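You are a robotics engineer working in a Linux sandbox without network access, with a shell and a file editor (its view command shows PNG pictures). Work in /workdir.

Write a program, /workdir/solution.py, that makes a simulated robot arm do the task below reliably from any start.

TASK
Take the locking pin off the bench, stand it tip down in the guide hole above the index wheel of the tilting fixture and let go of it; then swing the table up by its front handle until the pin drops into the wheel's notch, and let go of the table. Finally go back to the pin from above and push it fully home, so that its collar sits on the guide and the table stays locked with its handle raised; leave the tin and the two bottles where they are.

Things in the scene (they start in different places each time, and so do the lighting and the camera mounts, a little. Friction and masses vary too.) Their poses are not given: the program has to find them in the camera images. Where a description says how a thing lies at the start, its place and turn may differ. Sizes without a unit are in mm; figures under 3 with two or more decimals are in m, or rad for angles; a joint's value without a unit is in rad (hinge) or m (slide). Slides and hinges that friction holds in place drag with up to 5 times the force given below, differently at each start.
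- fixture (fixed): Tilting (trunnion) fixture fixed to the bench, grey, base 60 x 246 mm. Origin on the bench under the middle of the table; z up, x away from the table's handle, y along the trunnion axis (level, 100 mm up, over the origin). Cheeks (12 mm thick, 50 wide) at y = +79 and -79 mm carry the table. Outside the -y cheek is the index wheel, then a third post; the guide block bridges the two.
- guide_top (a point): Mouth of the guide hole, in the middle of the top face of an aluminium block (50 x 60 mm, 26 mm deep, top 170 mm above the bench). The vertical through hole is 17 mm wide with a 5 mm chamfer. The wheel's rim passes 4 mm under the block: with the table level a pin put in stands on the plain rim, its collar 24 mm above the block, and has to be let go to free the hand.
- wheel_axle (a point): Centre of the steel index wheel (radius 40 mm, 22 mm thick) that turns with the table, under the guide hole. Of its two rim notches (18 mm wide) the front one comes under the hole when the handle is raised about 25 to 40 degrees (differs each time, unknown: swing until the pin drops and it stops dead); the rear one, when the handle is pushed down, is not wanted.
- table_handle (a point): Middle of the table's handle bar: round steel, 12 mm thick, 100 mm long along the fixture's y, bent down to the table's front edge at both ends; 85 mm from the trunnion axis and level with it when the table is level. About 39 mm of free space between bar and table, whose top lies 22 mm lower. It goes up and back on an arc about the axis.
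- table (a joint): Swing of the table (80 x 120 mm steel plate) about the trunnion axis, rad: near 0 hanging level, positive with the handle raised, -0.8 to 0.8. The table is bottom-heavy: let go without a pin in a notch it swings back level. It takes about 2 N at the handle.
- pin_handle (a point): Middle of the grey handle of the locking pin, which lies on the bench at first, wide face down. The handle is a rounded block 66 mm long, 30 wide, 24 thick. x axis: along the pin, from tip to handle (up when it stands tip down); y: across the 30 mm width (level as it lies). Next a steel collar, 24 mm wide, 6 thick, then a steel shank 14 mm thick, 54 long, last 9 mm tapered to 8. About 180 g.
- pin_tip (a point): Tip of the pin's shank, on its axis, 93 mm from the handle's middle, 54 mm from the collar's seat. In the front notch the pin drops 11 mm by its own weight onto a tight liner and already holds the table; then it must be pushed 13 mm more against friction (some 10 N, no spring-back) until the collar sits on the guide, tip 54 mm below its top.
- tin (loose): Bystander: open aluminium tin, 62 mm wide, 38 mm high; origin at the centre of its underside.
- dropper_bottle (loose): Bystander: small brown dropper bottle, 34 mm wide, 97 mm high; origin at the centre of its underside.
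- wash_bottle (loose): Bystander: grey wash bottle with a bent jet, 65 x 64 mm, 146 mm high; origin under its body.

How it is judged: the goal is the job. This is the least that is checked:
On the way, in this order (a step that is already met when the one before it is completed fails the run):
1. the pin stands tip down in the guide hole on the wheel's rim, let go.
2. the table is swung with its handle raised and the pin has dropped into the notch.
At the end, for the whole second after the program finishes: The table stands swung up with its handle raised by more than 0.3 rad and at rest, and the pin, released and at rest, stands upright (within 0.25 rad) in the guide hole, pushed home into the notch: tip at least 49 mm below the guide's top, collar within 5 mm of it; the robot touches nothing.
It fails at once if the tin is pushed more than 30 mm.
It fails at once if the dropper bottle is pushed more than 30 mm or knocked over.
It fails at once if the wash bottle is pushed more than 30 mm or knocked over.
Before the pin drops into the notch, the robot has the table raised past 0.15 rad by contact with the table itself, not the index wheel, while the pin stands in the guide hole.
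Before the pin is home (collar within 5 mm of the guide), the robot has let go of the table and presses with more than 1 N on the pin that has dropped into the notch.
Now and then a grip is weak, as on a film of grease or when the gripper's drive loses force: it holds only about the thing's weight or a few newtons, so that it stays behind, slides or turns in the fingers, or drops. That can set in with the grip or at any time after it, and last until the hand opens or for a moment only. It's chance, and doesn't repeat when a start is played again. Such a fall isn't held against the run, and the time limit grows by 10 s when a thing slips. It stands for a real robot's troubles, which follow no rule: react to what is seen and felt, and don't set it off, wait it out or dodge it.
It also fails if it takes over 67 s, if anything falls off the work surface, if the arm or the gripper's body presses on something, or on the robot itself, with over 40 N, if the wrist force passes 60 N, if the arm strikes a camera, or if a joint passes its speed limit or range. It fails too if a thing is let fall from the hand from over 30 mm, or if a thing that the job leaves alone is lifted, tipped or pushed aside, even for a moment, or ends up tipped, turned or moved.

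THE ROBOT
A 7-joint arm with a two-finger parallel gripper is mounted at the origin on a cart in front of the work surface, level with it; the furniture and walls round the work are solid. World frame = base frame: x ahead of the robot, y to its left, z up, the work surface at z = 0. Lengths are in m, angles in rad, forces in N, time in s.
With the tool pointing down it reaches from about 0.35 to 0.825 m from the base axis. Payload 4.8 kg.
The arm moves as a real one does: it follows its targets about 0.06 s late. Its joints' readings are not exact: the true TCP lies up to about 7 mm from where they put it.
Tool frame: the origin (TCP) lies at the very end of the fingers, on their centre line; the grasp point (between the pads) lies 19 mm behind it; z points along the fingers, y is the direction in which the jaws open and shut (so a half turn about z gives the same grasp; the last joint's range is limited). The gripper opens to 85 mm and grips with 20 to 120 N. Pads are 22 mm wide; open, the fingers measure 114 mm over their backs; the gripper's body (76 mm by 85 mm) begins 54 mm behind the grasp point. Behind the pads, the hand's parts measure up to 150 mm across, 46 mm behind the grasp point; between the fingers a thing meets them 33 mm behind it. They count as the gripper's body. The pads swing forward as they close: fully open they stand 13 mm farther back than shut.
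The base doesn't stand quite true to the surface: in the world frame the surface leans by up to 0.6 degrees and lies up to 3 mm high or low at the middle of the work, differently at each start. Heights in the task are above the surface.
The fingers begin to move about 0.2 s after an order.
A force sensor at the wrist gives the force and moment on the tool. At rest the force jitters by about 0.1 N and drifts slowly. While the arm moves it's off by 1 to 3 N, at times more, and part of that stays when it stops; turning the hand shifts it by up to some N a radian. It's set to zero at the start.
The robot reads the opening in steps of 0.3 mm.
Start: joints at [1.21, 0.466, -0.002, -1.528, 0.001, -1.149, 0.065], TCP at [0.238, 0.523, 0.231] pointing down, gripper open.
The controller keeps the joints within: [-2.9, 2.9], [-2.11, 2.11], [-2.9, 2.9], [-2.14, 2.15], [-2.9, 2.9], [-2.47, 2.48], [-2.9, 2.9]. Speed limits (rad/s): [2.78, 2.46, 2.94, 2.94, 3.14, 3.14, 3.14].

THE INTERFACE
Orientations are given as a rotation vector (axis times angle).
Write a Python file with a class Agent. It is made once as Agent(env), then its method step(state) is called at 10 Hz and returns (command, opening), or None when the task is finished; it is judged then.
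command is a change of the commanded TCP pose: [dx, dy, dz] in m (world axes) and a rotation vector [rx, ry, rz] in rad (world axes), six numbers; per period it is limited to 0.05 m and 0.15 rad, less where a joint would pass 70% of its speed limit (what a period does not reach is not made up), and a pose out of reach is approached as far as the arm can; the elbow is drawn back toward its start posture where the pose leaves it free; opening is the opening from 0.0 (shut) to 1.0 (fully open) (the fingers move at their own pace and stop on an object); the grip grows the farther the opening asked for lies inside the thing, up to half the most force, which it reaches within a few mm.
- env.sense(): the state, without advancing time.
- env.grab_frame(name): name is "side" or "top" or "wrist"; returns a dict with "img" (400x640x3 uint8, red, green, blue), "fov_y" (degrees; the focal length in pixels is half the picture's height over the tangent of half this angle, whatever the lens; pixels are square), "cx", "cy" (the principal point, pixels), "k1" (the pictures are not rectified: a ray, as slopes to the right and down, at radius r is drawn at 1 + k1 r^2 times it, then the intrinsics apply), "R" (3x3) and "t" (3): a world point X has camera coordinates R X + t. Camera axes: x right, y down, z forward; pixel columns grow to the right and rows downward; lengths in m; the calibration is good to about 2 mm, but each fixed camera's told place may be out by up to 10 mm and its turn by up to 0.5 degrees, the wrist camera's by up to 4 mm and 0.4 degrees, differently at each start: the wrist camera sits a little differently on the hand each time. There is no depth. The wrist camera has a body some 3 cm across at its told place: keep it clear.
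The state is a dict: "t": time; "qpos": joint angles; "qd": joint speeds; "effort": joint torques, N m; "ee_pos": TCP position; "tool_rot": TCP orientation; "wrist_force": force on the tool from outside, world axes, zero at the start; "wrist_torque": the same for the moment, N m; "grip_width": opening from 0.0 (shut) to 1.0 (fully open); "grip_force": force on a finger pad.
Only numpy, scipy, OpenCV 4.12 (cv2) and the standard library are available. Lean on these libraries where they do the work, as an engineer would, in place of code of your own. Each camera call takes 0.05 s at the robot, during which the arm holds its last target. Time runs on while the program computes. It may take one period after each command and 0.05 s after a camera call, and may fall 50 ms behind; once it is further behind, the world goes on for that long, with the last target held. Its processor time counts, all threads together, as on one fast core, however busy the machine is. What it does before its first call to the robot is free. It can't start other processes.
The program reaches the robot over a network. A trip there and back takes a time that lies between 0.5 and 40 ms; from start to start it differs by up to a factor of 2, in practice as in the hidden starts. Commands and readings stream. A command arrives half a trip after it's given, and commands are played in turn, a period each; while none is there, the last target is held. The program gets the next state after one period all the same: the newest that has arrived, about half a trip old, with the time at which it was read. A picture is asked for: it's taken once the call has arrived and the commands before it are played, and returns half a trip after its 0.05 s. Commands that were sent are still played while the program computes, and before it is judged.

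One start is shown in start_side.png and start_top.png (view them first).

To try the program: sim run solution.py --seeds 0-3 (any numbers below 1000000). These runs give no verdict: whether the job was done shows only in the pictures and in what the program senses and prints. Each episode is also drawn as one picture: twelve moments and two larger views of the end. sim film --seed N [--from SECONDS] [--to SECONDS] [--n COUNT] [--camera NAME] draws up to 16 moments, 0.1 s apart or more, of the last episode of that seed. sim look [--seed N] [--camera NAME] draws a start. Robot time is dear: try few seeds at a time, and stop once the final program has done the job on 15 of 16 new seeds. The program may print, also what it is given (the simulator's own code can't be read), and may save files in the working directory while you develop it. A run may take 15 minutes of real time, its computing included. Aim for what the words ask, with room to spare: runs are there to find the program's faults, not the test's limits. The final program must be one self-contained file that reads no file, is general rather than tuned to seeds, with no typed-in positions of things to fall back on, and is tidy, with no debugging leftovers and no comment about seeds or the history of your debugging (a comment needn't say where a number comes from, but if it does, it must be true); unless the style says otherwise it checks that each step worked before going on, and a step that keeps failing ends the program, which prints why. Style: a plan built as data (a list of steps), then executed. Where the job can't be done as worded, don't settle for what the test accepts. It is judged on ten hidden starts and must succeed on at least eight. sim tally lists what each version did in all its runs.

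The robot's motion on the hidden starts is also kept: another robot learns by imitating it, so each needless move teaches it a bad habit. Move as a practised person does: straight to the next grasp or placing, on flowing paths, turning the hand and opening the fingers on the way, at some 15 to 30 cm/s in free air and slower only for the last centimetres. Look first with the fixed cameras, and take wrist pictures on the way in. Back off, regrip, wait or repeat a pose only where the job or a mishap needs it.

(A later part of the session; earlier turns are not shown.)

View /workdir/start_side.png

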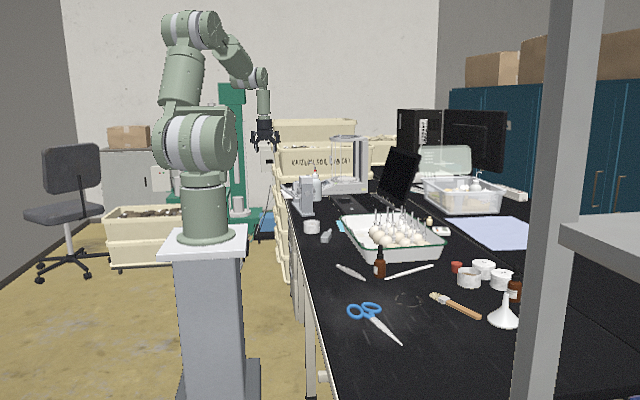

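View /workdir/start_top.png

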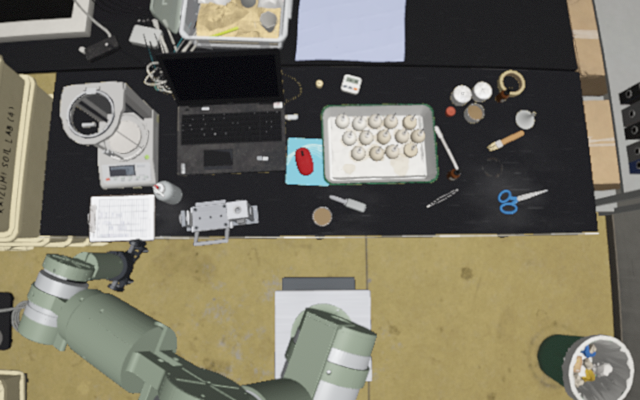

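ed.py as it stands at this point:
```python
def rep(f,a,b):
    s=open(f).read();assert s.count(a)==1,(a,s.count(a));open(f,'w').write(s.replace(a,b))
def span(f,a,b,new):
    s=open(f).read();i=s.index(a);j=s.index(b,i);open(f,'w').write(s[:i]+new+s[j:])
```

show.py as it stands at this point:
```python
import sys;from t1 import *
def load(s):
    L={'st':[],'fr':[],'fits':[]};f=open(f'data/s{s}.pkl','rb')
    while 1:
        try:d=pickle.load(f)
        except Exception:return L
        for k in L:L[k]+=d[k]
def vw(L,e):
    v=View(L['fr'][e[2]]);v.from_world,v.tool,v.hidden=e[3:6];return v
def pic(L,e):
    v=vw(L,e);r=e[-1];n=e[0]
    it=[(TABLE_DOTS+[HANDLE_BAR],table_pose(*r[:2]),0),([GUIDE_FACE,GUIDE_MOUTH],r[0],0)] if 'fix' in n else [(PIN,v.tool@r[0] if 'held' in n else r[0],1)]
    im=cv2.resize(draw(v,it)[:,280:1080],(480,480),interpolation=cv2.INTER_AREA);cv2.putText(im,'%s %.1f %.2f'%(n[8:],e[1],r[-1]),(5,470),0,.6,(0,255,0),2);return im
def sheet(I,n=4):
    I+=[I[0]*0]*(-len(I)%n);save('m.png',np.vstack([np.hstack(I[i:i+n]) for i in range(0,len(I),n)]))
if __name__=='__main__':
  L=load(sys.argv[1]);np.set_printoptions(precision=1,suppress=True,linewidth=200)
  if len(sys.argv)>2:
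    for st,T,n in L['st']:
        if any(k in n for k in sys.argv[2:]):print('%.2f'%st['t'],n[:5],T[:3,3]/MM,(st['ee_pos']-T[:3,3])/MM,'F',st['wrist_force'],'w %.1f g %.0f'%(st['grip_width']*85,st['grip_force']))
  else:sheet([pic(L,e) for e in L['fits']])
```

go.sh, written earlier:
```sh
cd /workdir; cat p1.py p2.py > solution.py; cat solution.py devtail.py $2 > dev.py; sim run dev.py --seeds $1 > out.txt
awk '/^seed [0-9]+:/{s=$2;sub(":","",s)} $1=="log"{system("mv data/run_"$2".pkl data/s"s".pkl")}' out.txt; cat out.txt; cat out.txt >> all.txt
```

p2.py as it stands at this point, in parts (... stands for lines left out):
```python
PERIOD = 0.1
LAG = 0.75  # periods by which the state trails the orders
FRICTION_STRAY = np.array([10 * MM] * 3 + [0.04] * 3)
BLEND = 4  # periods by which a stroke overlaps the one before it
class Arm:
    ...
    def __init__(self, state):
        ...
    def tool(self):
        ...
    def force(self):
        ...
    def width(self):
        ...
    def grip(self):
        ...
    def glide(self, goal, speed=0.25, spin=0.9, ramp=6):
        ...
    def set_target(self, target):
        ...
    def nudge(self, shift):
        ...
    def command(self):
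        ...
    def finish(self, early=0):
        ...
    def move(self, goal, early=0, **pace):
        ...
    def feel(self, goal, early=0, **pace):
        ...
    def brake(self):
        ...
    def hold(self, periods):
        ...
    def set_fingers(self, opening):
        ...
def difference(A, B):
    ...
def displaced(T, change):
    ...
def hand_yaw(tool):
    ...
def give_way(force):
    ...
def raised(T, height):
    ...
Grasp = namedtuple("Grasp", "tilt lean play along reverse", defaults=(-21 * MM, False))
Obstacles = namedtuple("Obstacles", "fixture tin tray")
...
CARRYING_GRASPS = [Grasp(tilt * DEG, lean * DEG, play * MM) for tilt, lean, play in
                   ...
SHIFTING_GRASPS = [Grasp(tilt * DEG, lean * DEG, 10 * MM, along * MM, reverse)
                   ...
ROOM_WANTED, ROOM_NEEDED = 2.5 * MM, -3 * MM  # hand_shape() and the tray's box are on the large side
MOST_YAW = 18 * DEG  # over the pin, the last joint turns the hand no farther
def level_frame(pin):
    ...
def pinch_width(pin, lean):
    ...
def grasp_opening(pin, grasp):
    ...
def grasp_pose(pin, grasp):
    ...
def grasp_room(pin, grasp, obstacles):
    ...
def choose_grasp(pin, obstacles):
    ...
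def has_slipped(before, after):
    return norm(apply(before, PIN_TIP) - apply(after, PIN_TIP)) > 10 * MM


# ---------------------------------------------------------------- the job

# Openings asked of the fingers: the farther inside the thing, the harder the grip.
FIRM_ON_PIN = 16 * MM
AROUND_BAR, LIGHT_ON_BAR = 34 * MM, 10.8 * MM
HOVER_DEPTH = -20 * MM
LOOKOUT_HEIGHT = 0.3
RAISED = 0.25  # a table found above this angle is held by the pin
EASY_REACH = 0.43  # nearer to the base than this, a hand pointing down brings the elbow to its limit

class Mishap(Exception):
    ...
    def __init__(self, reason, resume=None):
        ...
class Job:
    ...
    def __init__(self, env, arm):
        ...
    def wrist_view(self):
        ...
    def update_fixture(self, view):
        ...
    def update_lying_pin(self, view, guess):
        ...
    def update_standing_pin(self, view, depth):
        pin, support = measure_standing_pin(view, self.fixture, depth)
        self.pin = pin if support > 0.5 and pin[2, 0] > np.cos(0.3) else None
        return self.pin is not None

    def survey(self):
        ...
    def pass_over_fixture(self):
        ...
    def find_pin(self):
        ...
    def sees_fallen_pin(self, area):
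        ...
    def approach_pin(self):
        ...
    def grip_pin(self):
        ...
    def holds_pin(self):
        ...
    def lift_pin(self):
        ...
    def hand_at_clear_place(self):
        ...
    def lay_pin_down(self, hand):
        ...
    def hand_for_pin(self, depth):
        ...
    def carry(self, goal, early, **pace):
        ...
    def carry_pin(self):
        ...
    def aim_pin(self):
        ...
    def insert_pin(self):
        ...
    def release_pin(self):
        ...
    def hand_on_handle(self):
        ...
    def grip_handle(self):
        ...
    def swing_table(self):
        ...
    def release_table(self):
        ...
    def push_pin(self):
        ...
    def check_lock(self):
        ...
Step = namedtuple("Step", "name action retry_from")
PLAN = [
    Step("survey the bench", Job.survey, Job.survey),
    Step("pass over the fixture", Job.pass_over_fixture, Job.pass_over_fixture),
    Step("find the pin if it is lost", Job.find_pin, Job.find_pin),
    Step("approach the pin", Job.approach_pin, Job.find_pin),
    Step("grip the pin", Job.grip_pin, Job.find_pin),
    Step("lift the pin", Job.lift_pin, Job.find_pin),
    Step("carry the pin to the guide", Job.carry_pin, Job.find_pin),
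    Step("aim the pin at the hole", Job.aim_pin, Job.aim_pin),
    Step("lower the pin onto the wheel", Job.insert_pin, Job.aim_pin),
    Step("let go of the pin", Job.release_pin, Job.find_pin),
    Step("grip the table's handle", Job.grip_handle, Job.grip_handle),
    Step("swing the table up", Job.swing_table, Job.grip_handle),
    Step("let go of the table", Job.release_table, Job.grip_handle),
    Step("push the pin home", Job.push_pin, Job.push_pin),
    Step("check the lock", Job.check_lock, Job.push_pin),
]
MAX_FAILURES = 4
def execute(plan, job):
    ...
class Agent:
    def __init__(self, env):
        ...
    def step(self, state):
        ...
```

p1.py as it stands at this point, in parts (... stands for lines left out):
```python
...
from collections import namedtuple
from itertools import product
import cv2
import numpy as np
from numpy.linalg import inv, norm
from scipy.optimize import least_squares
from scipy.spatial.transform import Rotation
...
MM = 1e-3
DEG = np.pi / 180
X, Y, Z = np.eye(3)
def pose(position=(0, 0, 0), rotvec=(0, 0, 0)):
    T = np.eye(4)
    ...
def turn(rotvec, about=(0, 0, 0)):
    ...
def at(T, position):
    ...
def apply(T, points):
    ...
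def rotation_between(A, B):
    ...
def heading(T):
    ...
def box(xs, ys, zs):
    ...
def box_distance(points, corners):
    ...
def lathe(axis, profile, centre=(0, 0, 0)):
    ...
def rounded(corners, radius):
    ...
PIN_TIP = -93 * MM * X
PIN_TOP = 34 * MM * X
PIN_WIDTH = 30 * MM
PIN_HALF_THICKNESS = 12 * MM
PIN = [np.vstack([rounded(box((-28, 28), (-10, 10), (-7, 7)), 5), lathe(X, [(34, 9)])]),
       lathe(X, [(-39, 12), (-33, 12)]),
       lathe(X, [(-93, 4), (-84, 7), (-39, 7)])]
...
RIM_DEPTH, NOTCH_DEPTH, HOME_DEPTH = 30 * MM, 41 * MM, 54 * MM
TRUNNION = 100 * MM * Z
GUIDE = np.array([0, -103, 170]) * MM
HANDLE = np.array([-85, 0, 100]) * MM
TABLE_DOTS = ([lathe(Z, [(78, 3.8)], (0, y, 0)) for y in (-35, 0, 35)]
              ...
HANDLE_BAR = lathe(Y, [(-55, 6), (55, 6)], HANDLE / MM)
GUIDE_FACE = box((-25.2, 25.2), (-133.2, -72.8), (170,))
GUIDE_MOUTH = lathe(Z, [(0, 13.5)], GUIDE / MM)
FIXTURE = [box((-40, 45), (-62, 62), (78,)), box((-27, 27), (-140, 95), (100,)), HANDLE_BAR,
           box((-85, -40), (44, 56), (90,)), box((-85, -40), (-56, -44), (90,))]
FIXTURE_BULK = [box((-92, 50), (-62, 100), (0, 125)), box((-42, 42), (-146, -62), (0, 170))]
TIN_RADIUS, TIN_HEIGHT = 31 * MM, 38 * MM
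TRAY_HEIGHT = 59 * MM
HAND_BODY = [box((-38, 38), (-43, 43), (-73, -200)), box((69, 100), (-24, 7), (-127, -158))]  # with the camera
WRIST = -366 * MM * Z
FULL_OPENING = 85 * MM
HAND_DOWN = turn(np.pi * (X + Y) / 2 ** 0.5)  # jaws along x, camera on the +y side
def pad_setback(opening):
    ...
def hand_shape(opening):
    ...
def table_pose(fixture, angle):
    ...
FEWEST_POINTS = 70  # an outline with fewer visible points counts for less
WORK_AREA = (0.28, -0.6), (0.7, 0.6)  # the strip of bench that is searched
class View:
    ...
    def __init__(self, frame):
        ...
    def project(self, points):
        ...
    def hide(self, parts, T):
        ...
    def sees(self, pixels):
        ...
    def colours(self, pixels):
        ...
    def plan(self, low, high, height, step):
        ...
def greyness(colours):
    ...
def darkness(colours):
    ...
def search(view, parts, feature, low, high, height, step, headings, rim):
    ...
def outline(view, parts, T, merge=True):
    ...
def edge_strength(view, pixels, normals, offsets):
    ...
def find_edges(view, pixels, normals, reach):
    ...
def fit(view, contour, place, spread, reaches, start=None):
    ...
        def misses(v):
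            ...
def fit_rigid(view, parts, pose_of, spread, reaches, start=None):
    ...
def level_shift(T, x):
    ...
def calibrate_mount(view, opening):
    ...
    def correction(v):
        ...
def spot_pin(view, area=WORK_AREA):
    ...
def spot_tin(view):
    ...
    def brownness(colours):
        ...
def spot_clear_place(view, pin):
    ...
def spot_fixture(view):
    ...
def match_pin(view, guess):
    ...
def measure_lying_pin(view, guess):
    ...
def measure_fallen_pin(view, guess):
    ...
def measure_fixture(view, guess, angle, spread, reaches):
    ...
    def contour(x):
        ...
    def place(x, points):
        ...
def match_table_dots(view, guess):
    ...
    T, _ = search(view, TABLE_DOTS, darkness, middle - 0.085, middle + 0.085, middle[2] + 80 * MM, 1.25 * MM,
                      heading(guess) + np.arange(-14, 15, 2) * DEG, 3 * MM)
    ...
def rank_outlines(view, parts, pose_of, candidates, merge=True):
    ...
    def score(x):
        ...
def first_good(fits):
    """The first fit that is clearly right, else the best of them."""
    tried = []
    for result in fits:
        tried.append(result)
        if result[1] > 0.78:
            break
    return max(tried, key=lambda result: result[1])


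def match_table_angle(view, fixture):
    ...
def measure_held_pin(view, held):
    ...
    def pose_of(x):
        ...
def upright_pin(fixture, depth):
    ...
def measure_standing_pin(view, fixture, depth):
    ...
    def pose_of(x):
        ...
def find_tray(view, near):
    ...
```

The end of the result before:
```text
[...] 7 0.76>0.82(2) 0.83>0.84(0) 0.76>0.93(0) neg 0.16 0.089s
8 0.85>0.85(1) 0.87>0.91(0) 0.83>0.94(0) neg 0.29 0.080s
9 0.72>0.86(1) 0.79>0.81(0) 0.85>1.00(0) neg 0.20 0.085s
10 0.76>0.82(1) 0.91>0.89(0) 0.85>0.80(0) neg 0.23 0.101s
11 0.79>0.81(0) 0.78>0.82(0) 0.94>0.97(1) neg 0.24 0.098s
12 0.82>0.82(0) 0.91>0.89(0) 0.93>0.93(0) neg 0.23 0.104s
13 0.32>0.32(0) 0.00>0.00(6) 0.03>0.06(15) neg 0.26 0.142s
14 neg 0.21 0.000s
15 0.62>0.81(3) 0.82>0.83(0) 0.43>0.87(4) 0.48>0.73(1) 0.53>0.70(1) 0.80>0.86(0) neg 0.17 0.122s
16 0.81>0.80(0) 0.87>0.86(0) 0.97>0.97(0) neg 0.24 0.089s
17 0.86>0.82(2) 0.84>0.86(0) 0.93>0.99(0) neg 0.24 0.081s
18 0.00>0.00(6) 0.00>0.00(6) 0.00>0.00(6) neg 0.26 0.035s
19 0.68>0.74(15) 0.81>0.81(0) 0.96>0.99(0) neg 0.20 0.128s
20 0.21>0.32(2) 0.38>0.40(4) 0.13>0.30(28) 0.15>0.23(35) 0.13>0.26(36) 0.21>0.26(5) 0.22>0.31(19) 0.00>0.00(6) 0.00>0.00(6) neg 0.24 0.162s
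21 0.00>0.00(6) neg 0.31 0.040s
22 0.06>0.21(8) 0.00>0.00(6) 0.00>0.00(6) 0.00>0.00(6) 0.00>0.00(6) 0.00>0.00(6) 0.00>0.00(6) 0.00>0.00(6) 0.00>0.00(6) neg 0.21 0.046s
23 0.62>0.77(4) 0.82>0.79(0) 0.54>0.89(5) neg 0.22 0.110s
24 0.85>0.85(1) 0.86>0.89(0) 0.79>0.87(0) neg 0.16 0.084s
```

```bash
cd /workdir; python3 - <<'E'
from ed import *
rep('p2.py',"support > 0.5 and pin","support > 0.55 and pin")
rep('p2.py',"FIRM_ON_PIN = 16 * MM","AROUND_PIN, FIRM_ON_PIN = 50 * MM, 16 * MM")
rep('p1.py',"result[1] > 0.78","result[1] > 0.76")
E
bash go.sh 0,15,18,23 | grep -v 'drawn\|fixture\|swing 0'; sed "s/FAULTS/[('carry',8,2,32),('carry',13,2,32),('carry',3,2,32),('lower',3,3,32)]/" fault.py > f.py; bash go.sh 21,22,25,26 f.py | grep -v 'drawn\|push -\|fixture\|swing 0'
```

```text
seed 0: ran (27.16 s, 0.43 s of it while the program computed)
  peaks (forces smoothed over 0.04 s; joint_speed as a share of its limit): {'wrist_N': 31.64, 'joint_speed': 0.47}
  printed:
    log 3
      4.4 lying_pin [ 455.7 -190.4    9. ] [-24.1 -97.    0. ] [0.937]
      grasp (array([ 15.,  14.,   9., -21.,   0.]), 'room 4.6') d=35
      5.5 lying_pin [ 455.2 -190.9   10.3] [-24.6 -96.9   0. ] [0.973]
      7.5 held_pin [-19.4  -0.8  -5.6] [-96.1   1.6 -27.7] [0.959]
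      10.5 held_pin [-19.2  -0.7  -5.6] [-95.9   1.7 -28.4] [0.902]
      13.7 standing_pin [379.3 186.7 235.5] [ -6.9 -14.2  98.7] [0.764]
      21.8 standing_pin [392.3 195.2 220.7] [12.6 -2.5 99.2] [0.827]
    push -0.5 [ 0.   0.3 -0.   0.2  0.2  0.4  0.3  0.2  3.3  8.9  8.9  9.7  9.9  9.8  9.9 10.4 10.2 11.2 11.3 11.3 11.1 11.1 11.9 16.9]
      25.7 standing_pin [389.7 194.2 209.9] [12.7 -6.5 99. ] [0.972]
    done: the pin is home and the table is locked at 0.41 rad
    maxF {'lift the pin': 24, 'aim the pin at the hole': 8, "grip the table's handle": 23, 'swing the table up': 28, 'let go of the table': 14, 'push the pin home': 20}
seed 15: ran (19.78 s, 0.3 s of it while the program computed)
  peaks (forces smoothed over 0.04 s; joint_speed as a share of its limit): {'wrist_N': 36.5, 'joint_speed': 0.38}
  printed:
    log 2
      4.6 lying_pin [ 464.2 -246.1    0.8] [ -4.3 -99.9   0. ] [0.9]
      grasp (array([ 15.,  14.,   9., -21.,   0.]), 'room 1.1') d=34
      5.7 lying_pin [ 463.8 -244.6    2.2] [ -4.9 -99.9   0. ] [0.887]
    7.4 s, grip the pin: the hand met something on its way down to the pin
      8.3 lying_pin [ 463.1 -244.4    0.2] [  -2.8 -100.     0. ] [0.943]
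      grasp (array([ 15.,  14.,   9., -21.,   0.]), 'room 1.7') d=35
      9.4 lying_pin [ 462.9 -244.7    2.2] [ -3.4 -99.9   0. ] [0.901]
    11.1 s, grip the pin: the hand met something on its way down to the pin
      12.0 lying_pin [ 463.1 -244.2    0.2] [  -2.7 -100.     0. ] [0.955]
      grasp (array([ 15.,  14.,   9., -21.,   0.]), 'room 1.8') d=35
      13.1 lying_pin [ 462.8 -244.6    2.4] [ -3.3 -99.9   0. ] [0.889]
    14.8 s, grip the pin: the hand met something on its way down to the pin
      15.7 lying_pin [ 463.  -244.2    0.5] [  -2.4 -100.     0. ] [0.975]
      grasp (array([ 15.,  14.,   9., -21.,   0.]), 'room 2.0') d=36
      16.8 lying_pin [ 462.7 -244.7    2.3] [  -2.9 -100.     0. ] [0.887]
    18.5 s, grip the pin: the hand met something on its way down to the pin
    giving up: 'grip the pin' failed 4 times
    maxF {'grip the pin': 42}
seed 18: ran (30.82 s, 0.37 s of it while the program computed)
  peaks (forces smoothed over 0.04 s; joint_speed as a share of its limit): {'wrist_N': 25.4, 'joint_speed': 0.47}
  printed:
    log 0
      4.5 lying_pin [ 465.3 -216.9    8.3] [ -5.9 -99.8   0. ] [0.918]
      grasp (array([ 15.,  14.,   9., -21.,   0.]), 'room 0.3') d=30
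      5.6 lying_pin [ 465.2 -216.4    9.3] [ -6.3 -99.8   0. ] [0.91]
    7.3 s, grip the pin: the hand met something on its way down to the pin
      8.2 lying_pin [ 464.1 -215.9    8.6] [ -3.9 -99.9   0. ] [0.93]
      grasp (array([ 15.,  14.,   9., -21.,   0.]), 'room 0.6') d=32
      9.3 lying_pin [ 463.8 -216.3    9.7] [ -4.2 -99.9   0. ] [0.918]
      11.3 held_pin [-19.   -0.6  -5.9] [-96.2   0.9 -27.4] [0.942]
      14.3 held_pin [-18.5  -0.6  -6.8] [-95.8   0.9 -28.6] [0.925]
      17.6 standing_pin [445.5 191.8 233.8] [-7.9 -6.8 99.5] [0.829]
      25.5 standing_pin [459.2 194.5 219.7] [11.3 -1.7 99.3] [0.866]
    push -0.5 [ 0.  -0.2 -0.3 -0.3 -0.2  0.  -0.1 -0.3  0.2  8.7  8.9  8.8  8.9  8.9  8.6  9.3  9.6  9.7  9.7  9.5  9.8 10.1 12.9 18.5]
      29.4 standing_pin [457.  193.9 208.3] [11.9 -4.8 99.2] [0.972]
    done: the pin is home and the table is locked at 0.36 rad
    maxF {'grip the pin': 10, 'lift the pin': 20, "grip the table's handle": 11, 'swing the table up': 25, 'let go of the table': 12, 'push the pin home': 21}
seed 23: stopped at 15.24 s: the force at the wrist passed 60 N (15.24 s, 0.43 s of it while the program computed)
  peaks (forces smoothed over 0.04 s; joint_speed as a share of its limit): {'wrist_N': 63.69, 'joint_speed': 0.51}
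  printed:
    log 1
      4.4 lying_pin [ 457.3 -192.3   11.4] [   1.5 -100.     0. ] [0.951]
      grasp (array([ 15.,  14.,   9., -21.,   0.]), 'room 4.3') d=41
      5.6 lying_pin [ 456.9 -192.6   12.8] [   1.4 -100.     0. ] [0.961]
      7.5 held_pin [-19.3  -0.7  -5.6] [-95.9   0.8 -28.2] [0.967]
      10.5 held_pin [-18.2  -0.7  -4.1] [-95.1   0.6 -31. ] [0.876]
      12.7 standing_pin [426.5 143.8 230. ] [-11.5 -20.8  97.1] [0.281]
    12.7 s, lower the pin onto the wheel: the pin does not go into the hole
      13.6 held_pin [-18.1  -0.5  -2.3] [-94.2   0.5 -33.7] [0.816]
4 run
seed 21: ran (49.41 s, 1.29 s of it while the program computed)
  peaks (forces smoothed over 0.04 s; joint_speed as a share of its limit): {'wrist_N': 36.14, 'joint_speed': 0.56}
  printed:
    log 0
      4.3 lying_pin [ 419.3 -190.5    7.1] [ -3.4 -99.9   0. ] [0.938]
      grasp (array([ 30.,   0.,  20., -21.,   0.]), 'room 16.4') d=79
      5.4 lying_pin [ 419.3 -190.5    8.8] [ -3.4 -99.9   0. ] [0.952]
      7.5 held_pin [-16.9   0.5 -10.4] [-88.5  -0.2 -46.5] [0.965]
    FAULT ('carry', 8, 2, 32)
    8.8 s, carry the pin to the guide: the pin dropped
      9.5 standing_pin [414.3 210.  228.7] [-4.  19.9 97.9] [0.0]
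      9.5 fallen_pin [437.3 -92.9   8.9] [-16.8  98.6  -0.1] [0.987]
      11.1 fallen_pin [436.8 -86.3  13.6] [-16.7  98.6   0.1] [0.92]
      grasp (array([  0.,   0.,  10., -21.,   1.]), 'room 2.9') d=56
      12.6 fallen_pin [437.6 -88.9   7.9] [-16.5  98.6  -2.7] [0.925]
    21.5 s, lift the pin: the pin lay badly and has been moved to a clear place
      22.3 standing_pin [414.3 210.  228.7] [-4.  19.9 97.9] [0.0]
      22.3 fallen_pin [ 426.7 -183.8    8.3] [-24.7 -96.9  -0.1] [0.954]
      26.6 fallen_pin [ 429.2 -184.9    7.2] [-24.8 -96.9  -0. ] [0.946]
      grasp (array([ 30.,   0.,  20., -21.,   0.]), 'room 12.4') d=65
      27.8 fallen_pin [ 428.8 -185.4    9.1] [-24.6 -96.8  -3.9] [0.982]
      29.9 held_pin [-16.7   0.4 -10. ] [-88.6  -0.6 -46.4] [0.974]
      32.8 held_pin [-16.3   0.4 -10.8] [-88.5  -0.5 -46.5] [0.878]
      36.0 standing_pin [411.3 193.3 233.2] [-7.4 -1.7 99.7] [0.809]
      44.2 standing_pin [426.1 198.1 218.5] [13.2  5.4 99. ] [0.88]
      48.0 standing_pin [424.7 195.7 206.6] [14.5  1.5 98.9] [0.929]
    done: the pin is home and the table is locked at 0.46 rad
    maxF {'lift the pin': 32, "grip the table's handle": 17, 'swing the table up': 26, 'let go of the table': 11, 'push the pin home': 23}
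seed 22: ran (35.32 s, 1.07 s of it while the program computed)
  peaks (forces smoothed over 0.04 s; joint_speed as a share of its limit): {'wrist_N': 25.85, 'joint_speed': 0.65}
  printed:
    log 1
      4.7 lying_pin [ 400.4 -273.4    5.1] [-54.4 -83.9   0. ] [0.929]
      grasp (array([ 30.,   0.,  20., -21.,   0.]), 'room 48.3') d=89
      5.8 lying_pin [ 399.8 -273.5    5.8] [-54.5 -83.9   0. ] [0.948]
      7.9 held_pin [-17.3   0.3 -10.9] [-88.3  -0.2 -46.9] [0.983]
    FAULT ('carry', 13, 2, 32)
    9.7 s, carry the pin to the guide: the pin dropped
      10.4 standing_pin [404.  247.5 227.2] [-10.1 -11.7  98.8] [0.214]
      10.4 fallen_pin [426.   40.3   7.4] [ -9.1 -99.6  -0. ] [0.963]
      12.8 fallen_pin [427.7  46.5   4.9] [ -9.3 -99.6  -0.1] [0.93]
      grasp (array([ 30.,   0.,  20., -21.,   0.]), 'room 43.7') 
      14.1 fallen_pin [427.8  46.3   7.7] [ -9.4 -99.6  -0.1] [0.982]
      16.2 held_pin [-18.3   0.2 -10.5] [-87.8   0.1 -47.8] [0.982]
      18.8 held_pin [-18.2   0.4 -10.8] [-87.6   0.4 -48.3] [0.955]
      22.1 standing_pin [401.6 254.5 228.3] [-14.1  -2.7  99. ] [0.799]
      30.1 standing_pin [421.3 255.3 214.4] [12.6  0.6 99.2] [0.805]
      33.9 standing_pin [418.9 254.3 203.2] [13.6 -3.9 99. ] [0.931]
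    done: the pin is home and the table is locked at 0.47 rad
    maxF {'lift the pin': 26, "grip the table's handle": 11, 'swing the table up': 18, 'let go of the table': 11, 'push the pin home': 20}
seed 25: ran (33.71 s, 0.87 s of it while the program computed)
  peaks (forces smoothed over 0.04 s; joint_speed as a share of its limit): {'wrist_N': 31.76, 'joint_speed': 0.54}
  printed:
    log 2
      4.2 lying_pin [ 411.2 -130.5    8.5] [-32.8 -94.5   0. ] [0.936]
      grasp (array([ 30.,   0.,  20., -21.,   0.]), 'room 27.2') d=79
      5.3 lying_pin [ 411.1 -130.9    9.5] [-32.8 -94.5   0. ] [0.982]
      7.4 held_pin [-17.8  -0.  -12. ] [-87.5  -0.  -48.3] [0.991]
    FAULT ('carry', 3, 2, 32)
    8.2 s, carry the pin to the guide: the pin dropped
      8.9 standing_pin [410.8 216.  227.7] [-4.  19.9 97.9] [0.0]
      8.9 fallen_pin [ 389.6 -107.     9.5] [-40.4 -91.5  -0. ] [0.988]
      10.4 fallen_pin [ 391.8 -103.8    9.9] [-40.3 -91.5  -0. ] [0.951]
      grasp (array([ 30.,   0.,  20., -21.,   0.]), 'room 47.8') d=97
      11.6 fallen_pin [ 392.2 -104.1   10. ] [-40.3 -91.5  -0.1] [1.0]
      13.7 held_pin [-18.1   0.  -11.8] [-87.5   0.1 -48.4] [1.0]
      16.5 held_pin [-18.2   0.2 -11.6] [-87.4   0.3 -48.6] [0.973]
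      20.0 standing_pin [406.3 196.9 231.6] [-13.  -6.  99.] [0.863]
      28.5 standing_pin [425.4 200.  217.8] [14.  1. 99.] [0.848]
      32.3 standing_pin [422.7 198.1 206. ] [14.1 -4.7 98.9] [0.958]
    done: the pin is home and the table is locked at 0.59 rad
    maxF {'lift the pin': 17, "grip the table's handle": 21, 'swing the table up': 31, 'let go of the table': 25, 'push the pin home': 22}
seed 26: ran (27.66 s, 0.42 s of it while the program computed)
  peaks (forces smoothed over 0.04 s; joint_speed as a share of its limit): {'wrist_N': 28.85, 'joint_speed': 0.49}
  printed:
    log 3
      5.6 lying_pin [ 394.5 -238.4    6. ] [-54.6 -83.8   0. ] [0.709]
      grasp (array([ 30.,   0.,  20., -21.,   0.]), 'room 51.4') d=92
      6.8 lying_pin [ 395.2 -236.6    5.3] [-54.2 -84.    0. ] [0.958]
      8.8 held_pin [-17.3   0.2 -10.9] [-88.1  -0.2 -47.4] [0.982]
      11.8 held_pin [-17.1   0.1 -11.5] [-88.   -0.3 -47.5] [0.982]
    FAULT ('lower', 3, 3, 32)
      13.5 standing_pin [436.3 221.8 228.7] [-5.7 14.9 98.7] [0.8]
      14.6 standing_pin [436.9 220.  228.5] [-5.4 12.5 99.1] [0.853]
      22.5 standing_pin [449.1 208.4 214.7] [11.9  0.1 99.3] [0.854]
      26.2 standing_pin [447.3 207.9 202.4] [13.4 -2.7 99.1] [1.0]
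    done: the pin is home and the table is locked at 0.43 rad
    maxF {'lift the pin': 29, 'lower the pin onto the wheel': 25, 'swing the table up': 26, 'let go of the table': 13, 'push the pin home': 20}
4 run
```

```bash
cd /workdir; for s in 15 18; do python3 show.py $s "grip the pin" | sed -n 11,24p; echo; done; python3 show.py 23 aim lower | tail -n +10; python3 - <<'E'
from show import *
I=[]
L=load(23);F=L['fits'];I+=[pic(L,e) for e in F[3:]]
for e in F:print(e[0],e[1],e[-1][0][:3,3].round(4),e[-1][1:])
L=load(15);F=L['fits'];I+=[pic(L,F[2])]
L=load(26);F=L['fits'];I+=[pic(L,F[0])];print([e[-1][-1] for e in F[:2]])
sheet(I)
E
```

View /workdir/m.png

```text
5.61 grip  [ 465.3 -226.3   34.6] [-0.5 -5.5 13.7] F [-0.6 -0.5 -1.2] w 41.5 g 0
5.71 grip  [ 465.1 -225.3   30.8] [-1.6 -3.5  8.3] F [-1.1 -0.6  0.4] w 41.5 g 0
5.87 grip  [ 465.  -224.5   27.8] [-0.1 -0.6  5.2] F [-0.7 -0.3 -0.1] w 41.5 g 0
5.97 grip  [ 464.8 -223.8   23.9] [ 2.5 -0.4  6.3] F [-0.2  0.4 -0.1] w 41.5 g 0
6.07 grip  [ 464.8 -223.6   18.4] [1.1 2.1 8.8] F [-1.1  0.9  0.1] w 41.5 g 0
6.17 grip  [ 464.8 -223.6   12. ] [ 1.1  0.7 13.2] F [-0.8  0.   1.2] w 41.5 g 0
6.27 grip  [ 464.8 -223.6    6.5] [ 2.3 -1.8 14.4] F [ 0.2 -0.   1.8] w 41.5 g 0
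6.37 grip  [ 464.8 -223.6    2.9] [ 1.5 -1.5  9.1] F [-0.8 -0.1  0.8] w 41.5 g 0
6.47 grip  [ 464.8 -223.6    1.2] [-1.6  1.3  1. ] F [-0.2 -0.5 -0.8] w 41.5 g 0
6.57 grip  [ 462.  -221.2    0.6] [ 0.  0. -3.] F [-2.  -3.4 41.8] w 41.5 g 21
6.67 grip  [ 462.  -221.2    1.7] [ 0.3 -0.2 -3.6] F [-6.8  2.2 24.7] w 41.5 g 12
6.77 grip  [ 462.  -221.2    6.3] [ 0.3 -0.2 -7.4] F [-2.4  0.5  3.8] w 41.5 g 2
6.87 grip  [ 462.  -221.2   15.2] [  0.2   0.6 -14.5] F [-0.5  0.4  0.1] w 41.5 g 0
6.97 grip  [ 462.  -221.2   26.1] [ -1.2   1.7 -19.3] F [-1.5  1.1  0. ] w 41.5 g 0

5.51 grip  [ 466.9 -196.8   41.6] [ 0.4 -4.4 12.7] F [ 0.5  0.3 -0.6] w 41.5 g 0
5.61 grip  [ 466.7 -196.2   38.1] [-1.6 -3.7  7.5] F [-0.1 -0.3 -1. ] w 41.5 g 0
5.76 grip  [ 466.6 -195.8   35.2] [-1.1 -1.3  4.8] F [ 0.2 -0.7 -0.6] w 41.5 g 0
5.86 grip  [ 466.5 -195.5   31.3] [ 1.3 -1.2  6.2] F [ 0.3 -0.1  0. ] w 41.5 g 0
5.96 grip  [ 466.5 -195.5   25.7] [0.6 0.9 9.2] F [0.3 0.1 0. ] w 41.5 g 0
6.06 grip  [ 466.5 -195.5   19.3] [ 2.   1.5 13.8] F [ 0.1  0.1 -0. ] w 41.5 g 0
6.16 grip  [ 466.5 -195.5   13.7] [ 3.7  1.5 14.3] F [ 0.1 -0.1  0.5] w 41.5 g 0
6.26 grip  [ 466.5 -195.5   10.1] [2.  1.2 8.5] F [-0.5  0.6 -1. ] w 41.5 g 0
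6.36 grip  [ 466.5 -195.5    8.4] [-2.2  1.6  0.5] F [-1.2 -0.3 -1.3] w 41.5 g 0
6.46 grip  [ 462.7 -193.7    7.6] [ 0.  0. -3.] F [ 2.4  0.6 10.1] w 41.5 g 5
6.56 grip  [ 462.7 -193.7    8.7] [ 0.6 -0.1 -3.6] F [-2.2  0.5  2.7] w 41.5 g 2
6.66 grip  [ 462.7 -193.7   13.3] [ 1.3 -0.5 -6.8] F [ 0.6 -0.6 -0.1] w 41.5 g 0
6.76 grip  [ 462.7 -193.7   22.2] [  1.3   0.9 -12.4] F [ 0.2  0.2 -0.9] w 41.5 g 0
6.86 grip  [ 462.7 -193.7   33. ] [ -0.4   0.6 -16.8] F [ 0.5 -0.3 -1.4] w 41.5 g 0

10.40 aim t [435.8 158.5 261.7] [ 0.8 -4.7  1.2] F [-0.5  0.5 -4. ] w 29.0 g 58
10.50 lower [435.8 159.1 261.1] [ 0.4 -1.5  1.3] F [-0.6  0.4 -3.7] w 29.0 g 58
10.65 lower [435.8 159.6 259. ] [-0.4 -1.1  2.5] F [-0.8 -0.2 -3.9] w 29.0 g 58
10.75 lower [435.8 160.4 255.2] [-1.  -1.5  5.4] F [-1.1 -0.1 -3.8] w 29.0 g 58
10.85 lower [435.8 161.2 251.4] [-1.4 -1.5  7.9] F [-1.1 -0.5 -3.5] w 29.0 g 58
10.95 lower [435.8 161.7 247.1] [-0.5 -0.5  7.8] F [-0.3 -0.3 -4.4] w 29.0 g 58
11.05 lower [435.8 161.8 244.4] [-0.   0.3  6.2] F [-1.1  0.2 -3.8] w 29.0 g 58
11.15 lower [435.8 161.8 242.2] [-0.1  0.6  4.5] F [-0.7 -0.4 -3.9] w 29.0 g 58
11.25 lower [435.8 161.9 243.5] [-0.2  0.5  0.1] F [-0.3  0.3  4.3] w 29.0 g 58
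11.35 lower [435.8 161.9 246. ] [-0.2  0.1 -3.2] F [-0.4 -0.5 26.8] w 29.0 g 58
11.45 lower [435.7 161.9 247.5] [ 0.5  0.1 -4.3] F [-2.1 -0.2  8.2] w 29.0 g 58
11.55 lower [435.7 161.9 248.8] [ 0.4 -0.2 -5.4] F [-0.1 -0.1  3.3] w 29.0 g 58
11.65 lower [435.7 161.9 246.6] [ 0.2 -0.6 -2.4] F [-1.  -0.3 -4.2] w 29.0 g 58
11.75 lower [435.7 161.9 244.4] [ 0.5 -0.3  2.1] F [-0.3 -0.3 -3.2] w 29.0 g 58
11.85 lower [435.7 161.9 242.2] [0.3 0.3 5.4] F [-0.4 -0.2 -3.5] w 29.0 g 58
11.95 lower [435.7 161.9 240. ] [-0.3  0.6  7.3] F [-0.8 -0.1 -3.7] w 29.0 g 58
12.05 lower [435.7 161.9 237.8] [-0.1  0.7  7.4] F [-1.   0.2 -4.2] w 29.0 g 58
12.15 lower [435.8 161.9 240.3] [-0.  -0.1  2.4] F [ 1.  -0.4 47.7] w 29.0 g 59
12.25 lower [435.9 161.9 242.8] [ 0.2 -2.1 -0.7] F [ 2.2  0.1 55.6] w 29.0 g 59
12.35 lower [435.9 161.9 245.3] [ 0.5 -2.  -3. ] F [ 0.3  0.  44.2] w 29.0 g 59
12.45 lower [435.8 161.9 247.8] [ 0.7 -0.7 -5.3] F [-0.9 -0.4 30.2] w 29.0 g 59
12.55 lower [435.9 161.9 249.1] [ 0.3  0.5 -5.8] F [0.2 0.  3.9] w 29.0 g 58
12.65 aim t [435.9 161.9 249.5] [-0.2  1.1 -4.9] F [-0.6 -0.5 -4.2] w 29.0 g 58
12.95 aim t [435.9 161.9 251. ] [-0.1  0.8 -2.3] F [-0.8 -0.2 -3.9] w 29.0 g 58
13.05 aim t [435.9 161.9 253.8] [-0.3  0.  -3.5] F [-1.   0.  -4.2] w 29.0 g 58
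13.15 aim t [435.8 161.9 257.4] [-0.5 -0.3 -5.4] F [-0.9 -0.4 -4.1] w 29.0 g 58
13.25 aim t [435.8 161.9 261. ] [-0.5  0.3 -6.3] F [-1.1 -0.4 -4. ] w 29.0 g 58
13.35 aim t [435.8 161.8 263.8] [-0.6  0.5 -5.3] F [-0.8 -0.2 -3.4] w 29.0 g 58
13.45 aim t [435.8 161.8 265.3] [-0.7  0.2 -3. ] F [-1.1 -0.1 -4.2] w 29.0 g 58
13.55 lower [435.8 161.9 265.1] [0.1 0.1 0.4] F [-0.2 -0.4 -3.4] w 29.0 g 58
13.70 lower [435.7 162.4 262.4] [ 0.6 -0.2  4. ] F [-0.7 -0.1 -4.1] w 29.0 g 58
13.80 lower [435.4 163.2 257.8] [ 0.9 -0.9  8.7] F [-0.8 -0.1 -4.1] w 29.0 g 58
13.90 lower [435.2 163.9 253.1] [ 1.3 -1.6 12.8] F [-1.1 -0.8 -2.9] w 29.0 g 58
14.00 lower [435.1 164.4 248.3] [ 1.5 -0.8 11.8] F [ 0.1 -0.4 -2.9] w 29.0 g 58
14.10 lower [435.1 164.5 245.4] [-0.   1.   6.8] F [-1.2  0.2 -4.3] w 29.0 g 58
14.20 lower [435.1 164.5 243.2] [-0.4  1.6  2.9] F [-1.1  0.1 -3.8] w 29.0 g 58
14.30 lower [435.  164.5 244.8] [-0.   0.5 -1.1] F [-0.4  0.6 10.3] w 29.0 g 58
14.40 lower [435.  164.6 246.9] [ 0.2 -0.2 -3.5] F [-0.8  0.6 20.9] w 29.0 g 59
14.50 lower [435.  164.6 248.9] [ 0.2 -0.2 -5.6] F [-0.8  0.5 20.2] w 29.0 g 59
14.60 lower [434.9 164.6 248.1] [ 0.3 -0.  -4.4] F [-1.2  0.4  2. ] w 29.0 g 58
14.70 lower [434.9 164.6 245.9] [ 0.4  0.3 -1.2] F [-0.8 -0.  -4.2] w 29.0 g 58
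14.80 lower [434.9 164.6 243.7] [ 0.8 -0.1  2.6] F [-0.6  0.  -4.1] w 29.0 g 58
14.90 lower [434.9 164.6 241.5] [ 1.1 -0.7  5.5] F [-0.5 -0.2 -3.6] w 29.0 g 58
15.00 lower [434.9 164.6 239.3] [ 0.2 -0.3  7.2] F [-0.7 -0.5 -3.8] w 29.0 g 58
15.10 lower [434.9 164.6 237.1] [-0.1  0.1  8.1] F [-0.9  0.  -3.1] w 29.0 g 58
15.20 lower [434.9 164.6 239.6] [ 0.1 -0.2  3.3] F [ 0.9 -0.6 61.8] w 29.0 g 60
measure_fixture 2.3917 [ 0.4356  0.2617 -0.0012] (np.float64(0.014159793984225847), np.float64(0.9309309309309309))
measure_lying_pin 4.4417 [ 0.4573 -0.1923  0.0114] (np.float64(0.9513888888888888),)
measure_lying_pin 5.5917 [ 0.4569 -0.1926  0.0128] (np.float64(0.9605263157894737),)
measure_held_pin 7.5417 [-0.0193 -0.0007 -0.0056] (np.float64(0.9669421487603306),)
measure_held_pin 10.5 [-0.0182 -0.0007 -0.0041] (np.float64(0.8760330578512396),)
measure_fixture 10.5 [0.4361 0.263  0.0013] (np.float64(0.014159793984225847), np.float64(0.7583892617449665))
measure_standing_pin 12.65 [0.4265 0.1438 0.23  ] (np.float64(0.2814814814814815),)
measure_held_pin 13.55 [-0.0181 -0.0005 -0.0023] (np.float64(0.816),)
measure_fixture 13.55 [0.4362 0.2635 0.0016] (np.float64(0.014159793984225847), np.float64(0.7905405405405406))
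[np.float64(0.49117647058823527), np.float64(0.8435374149659864)]
```

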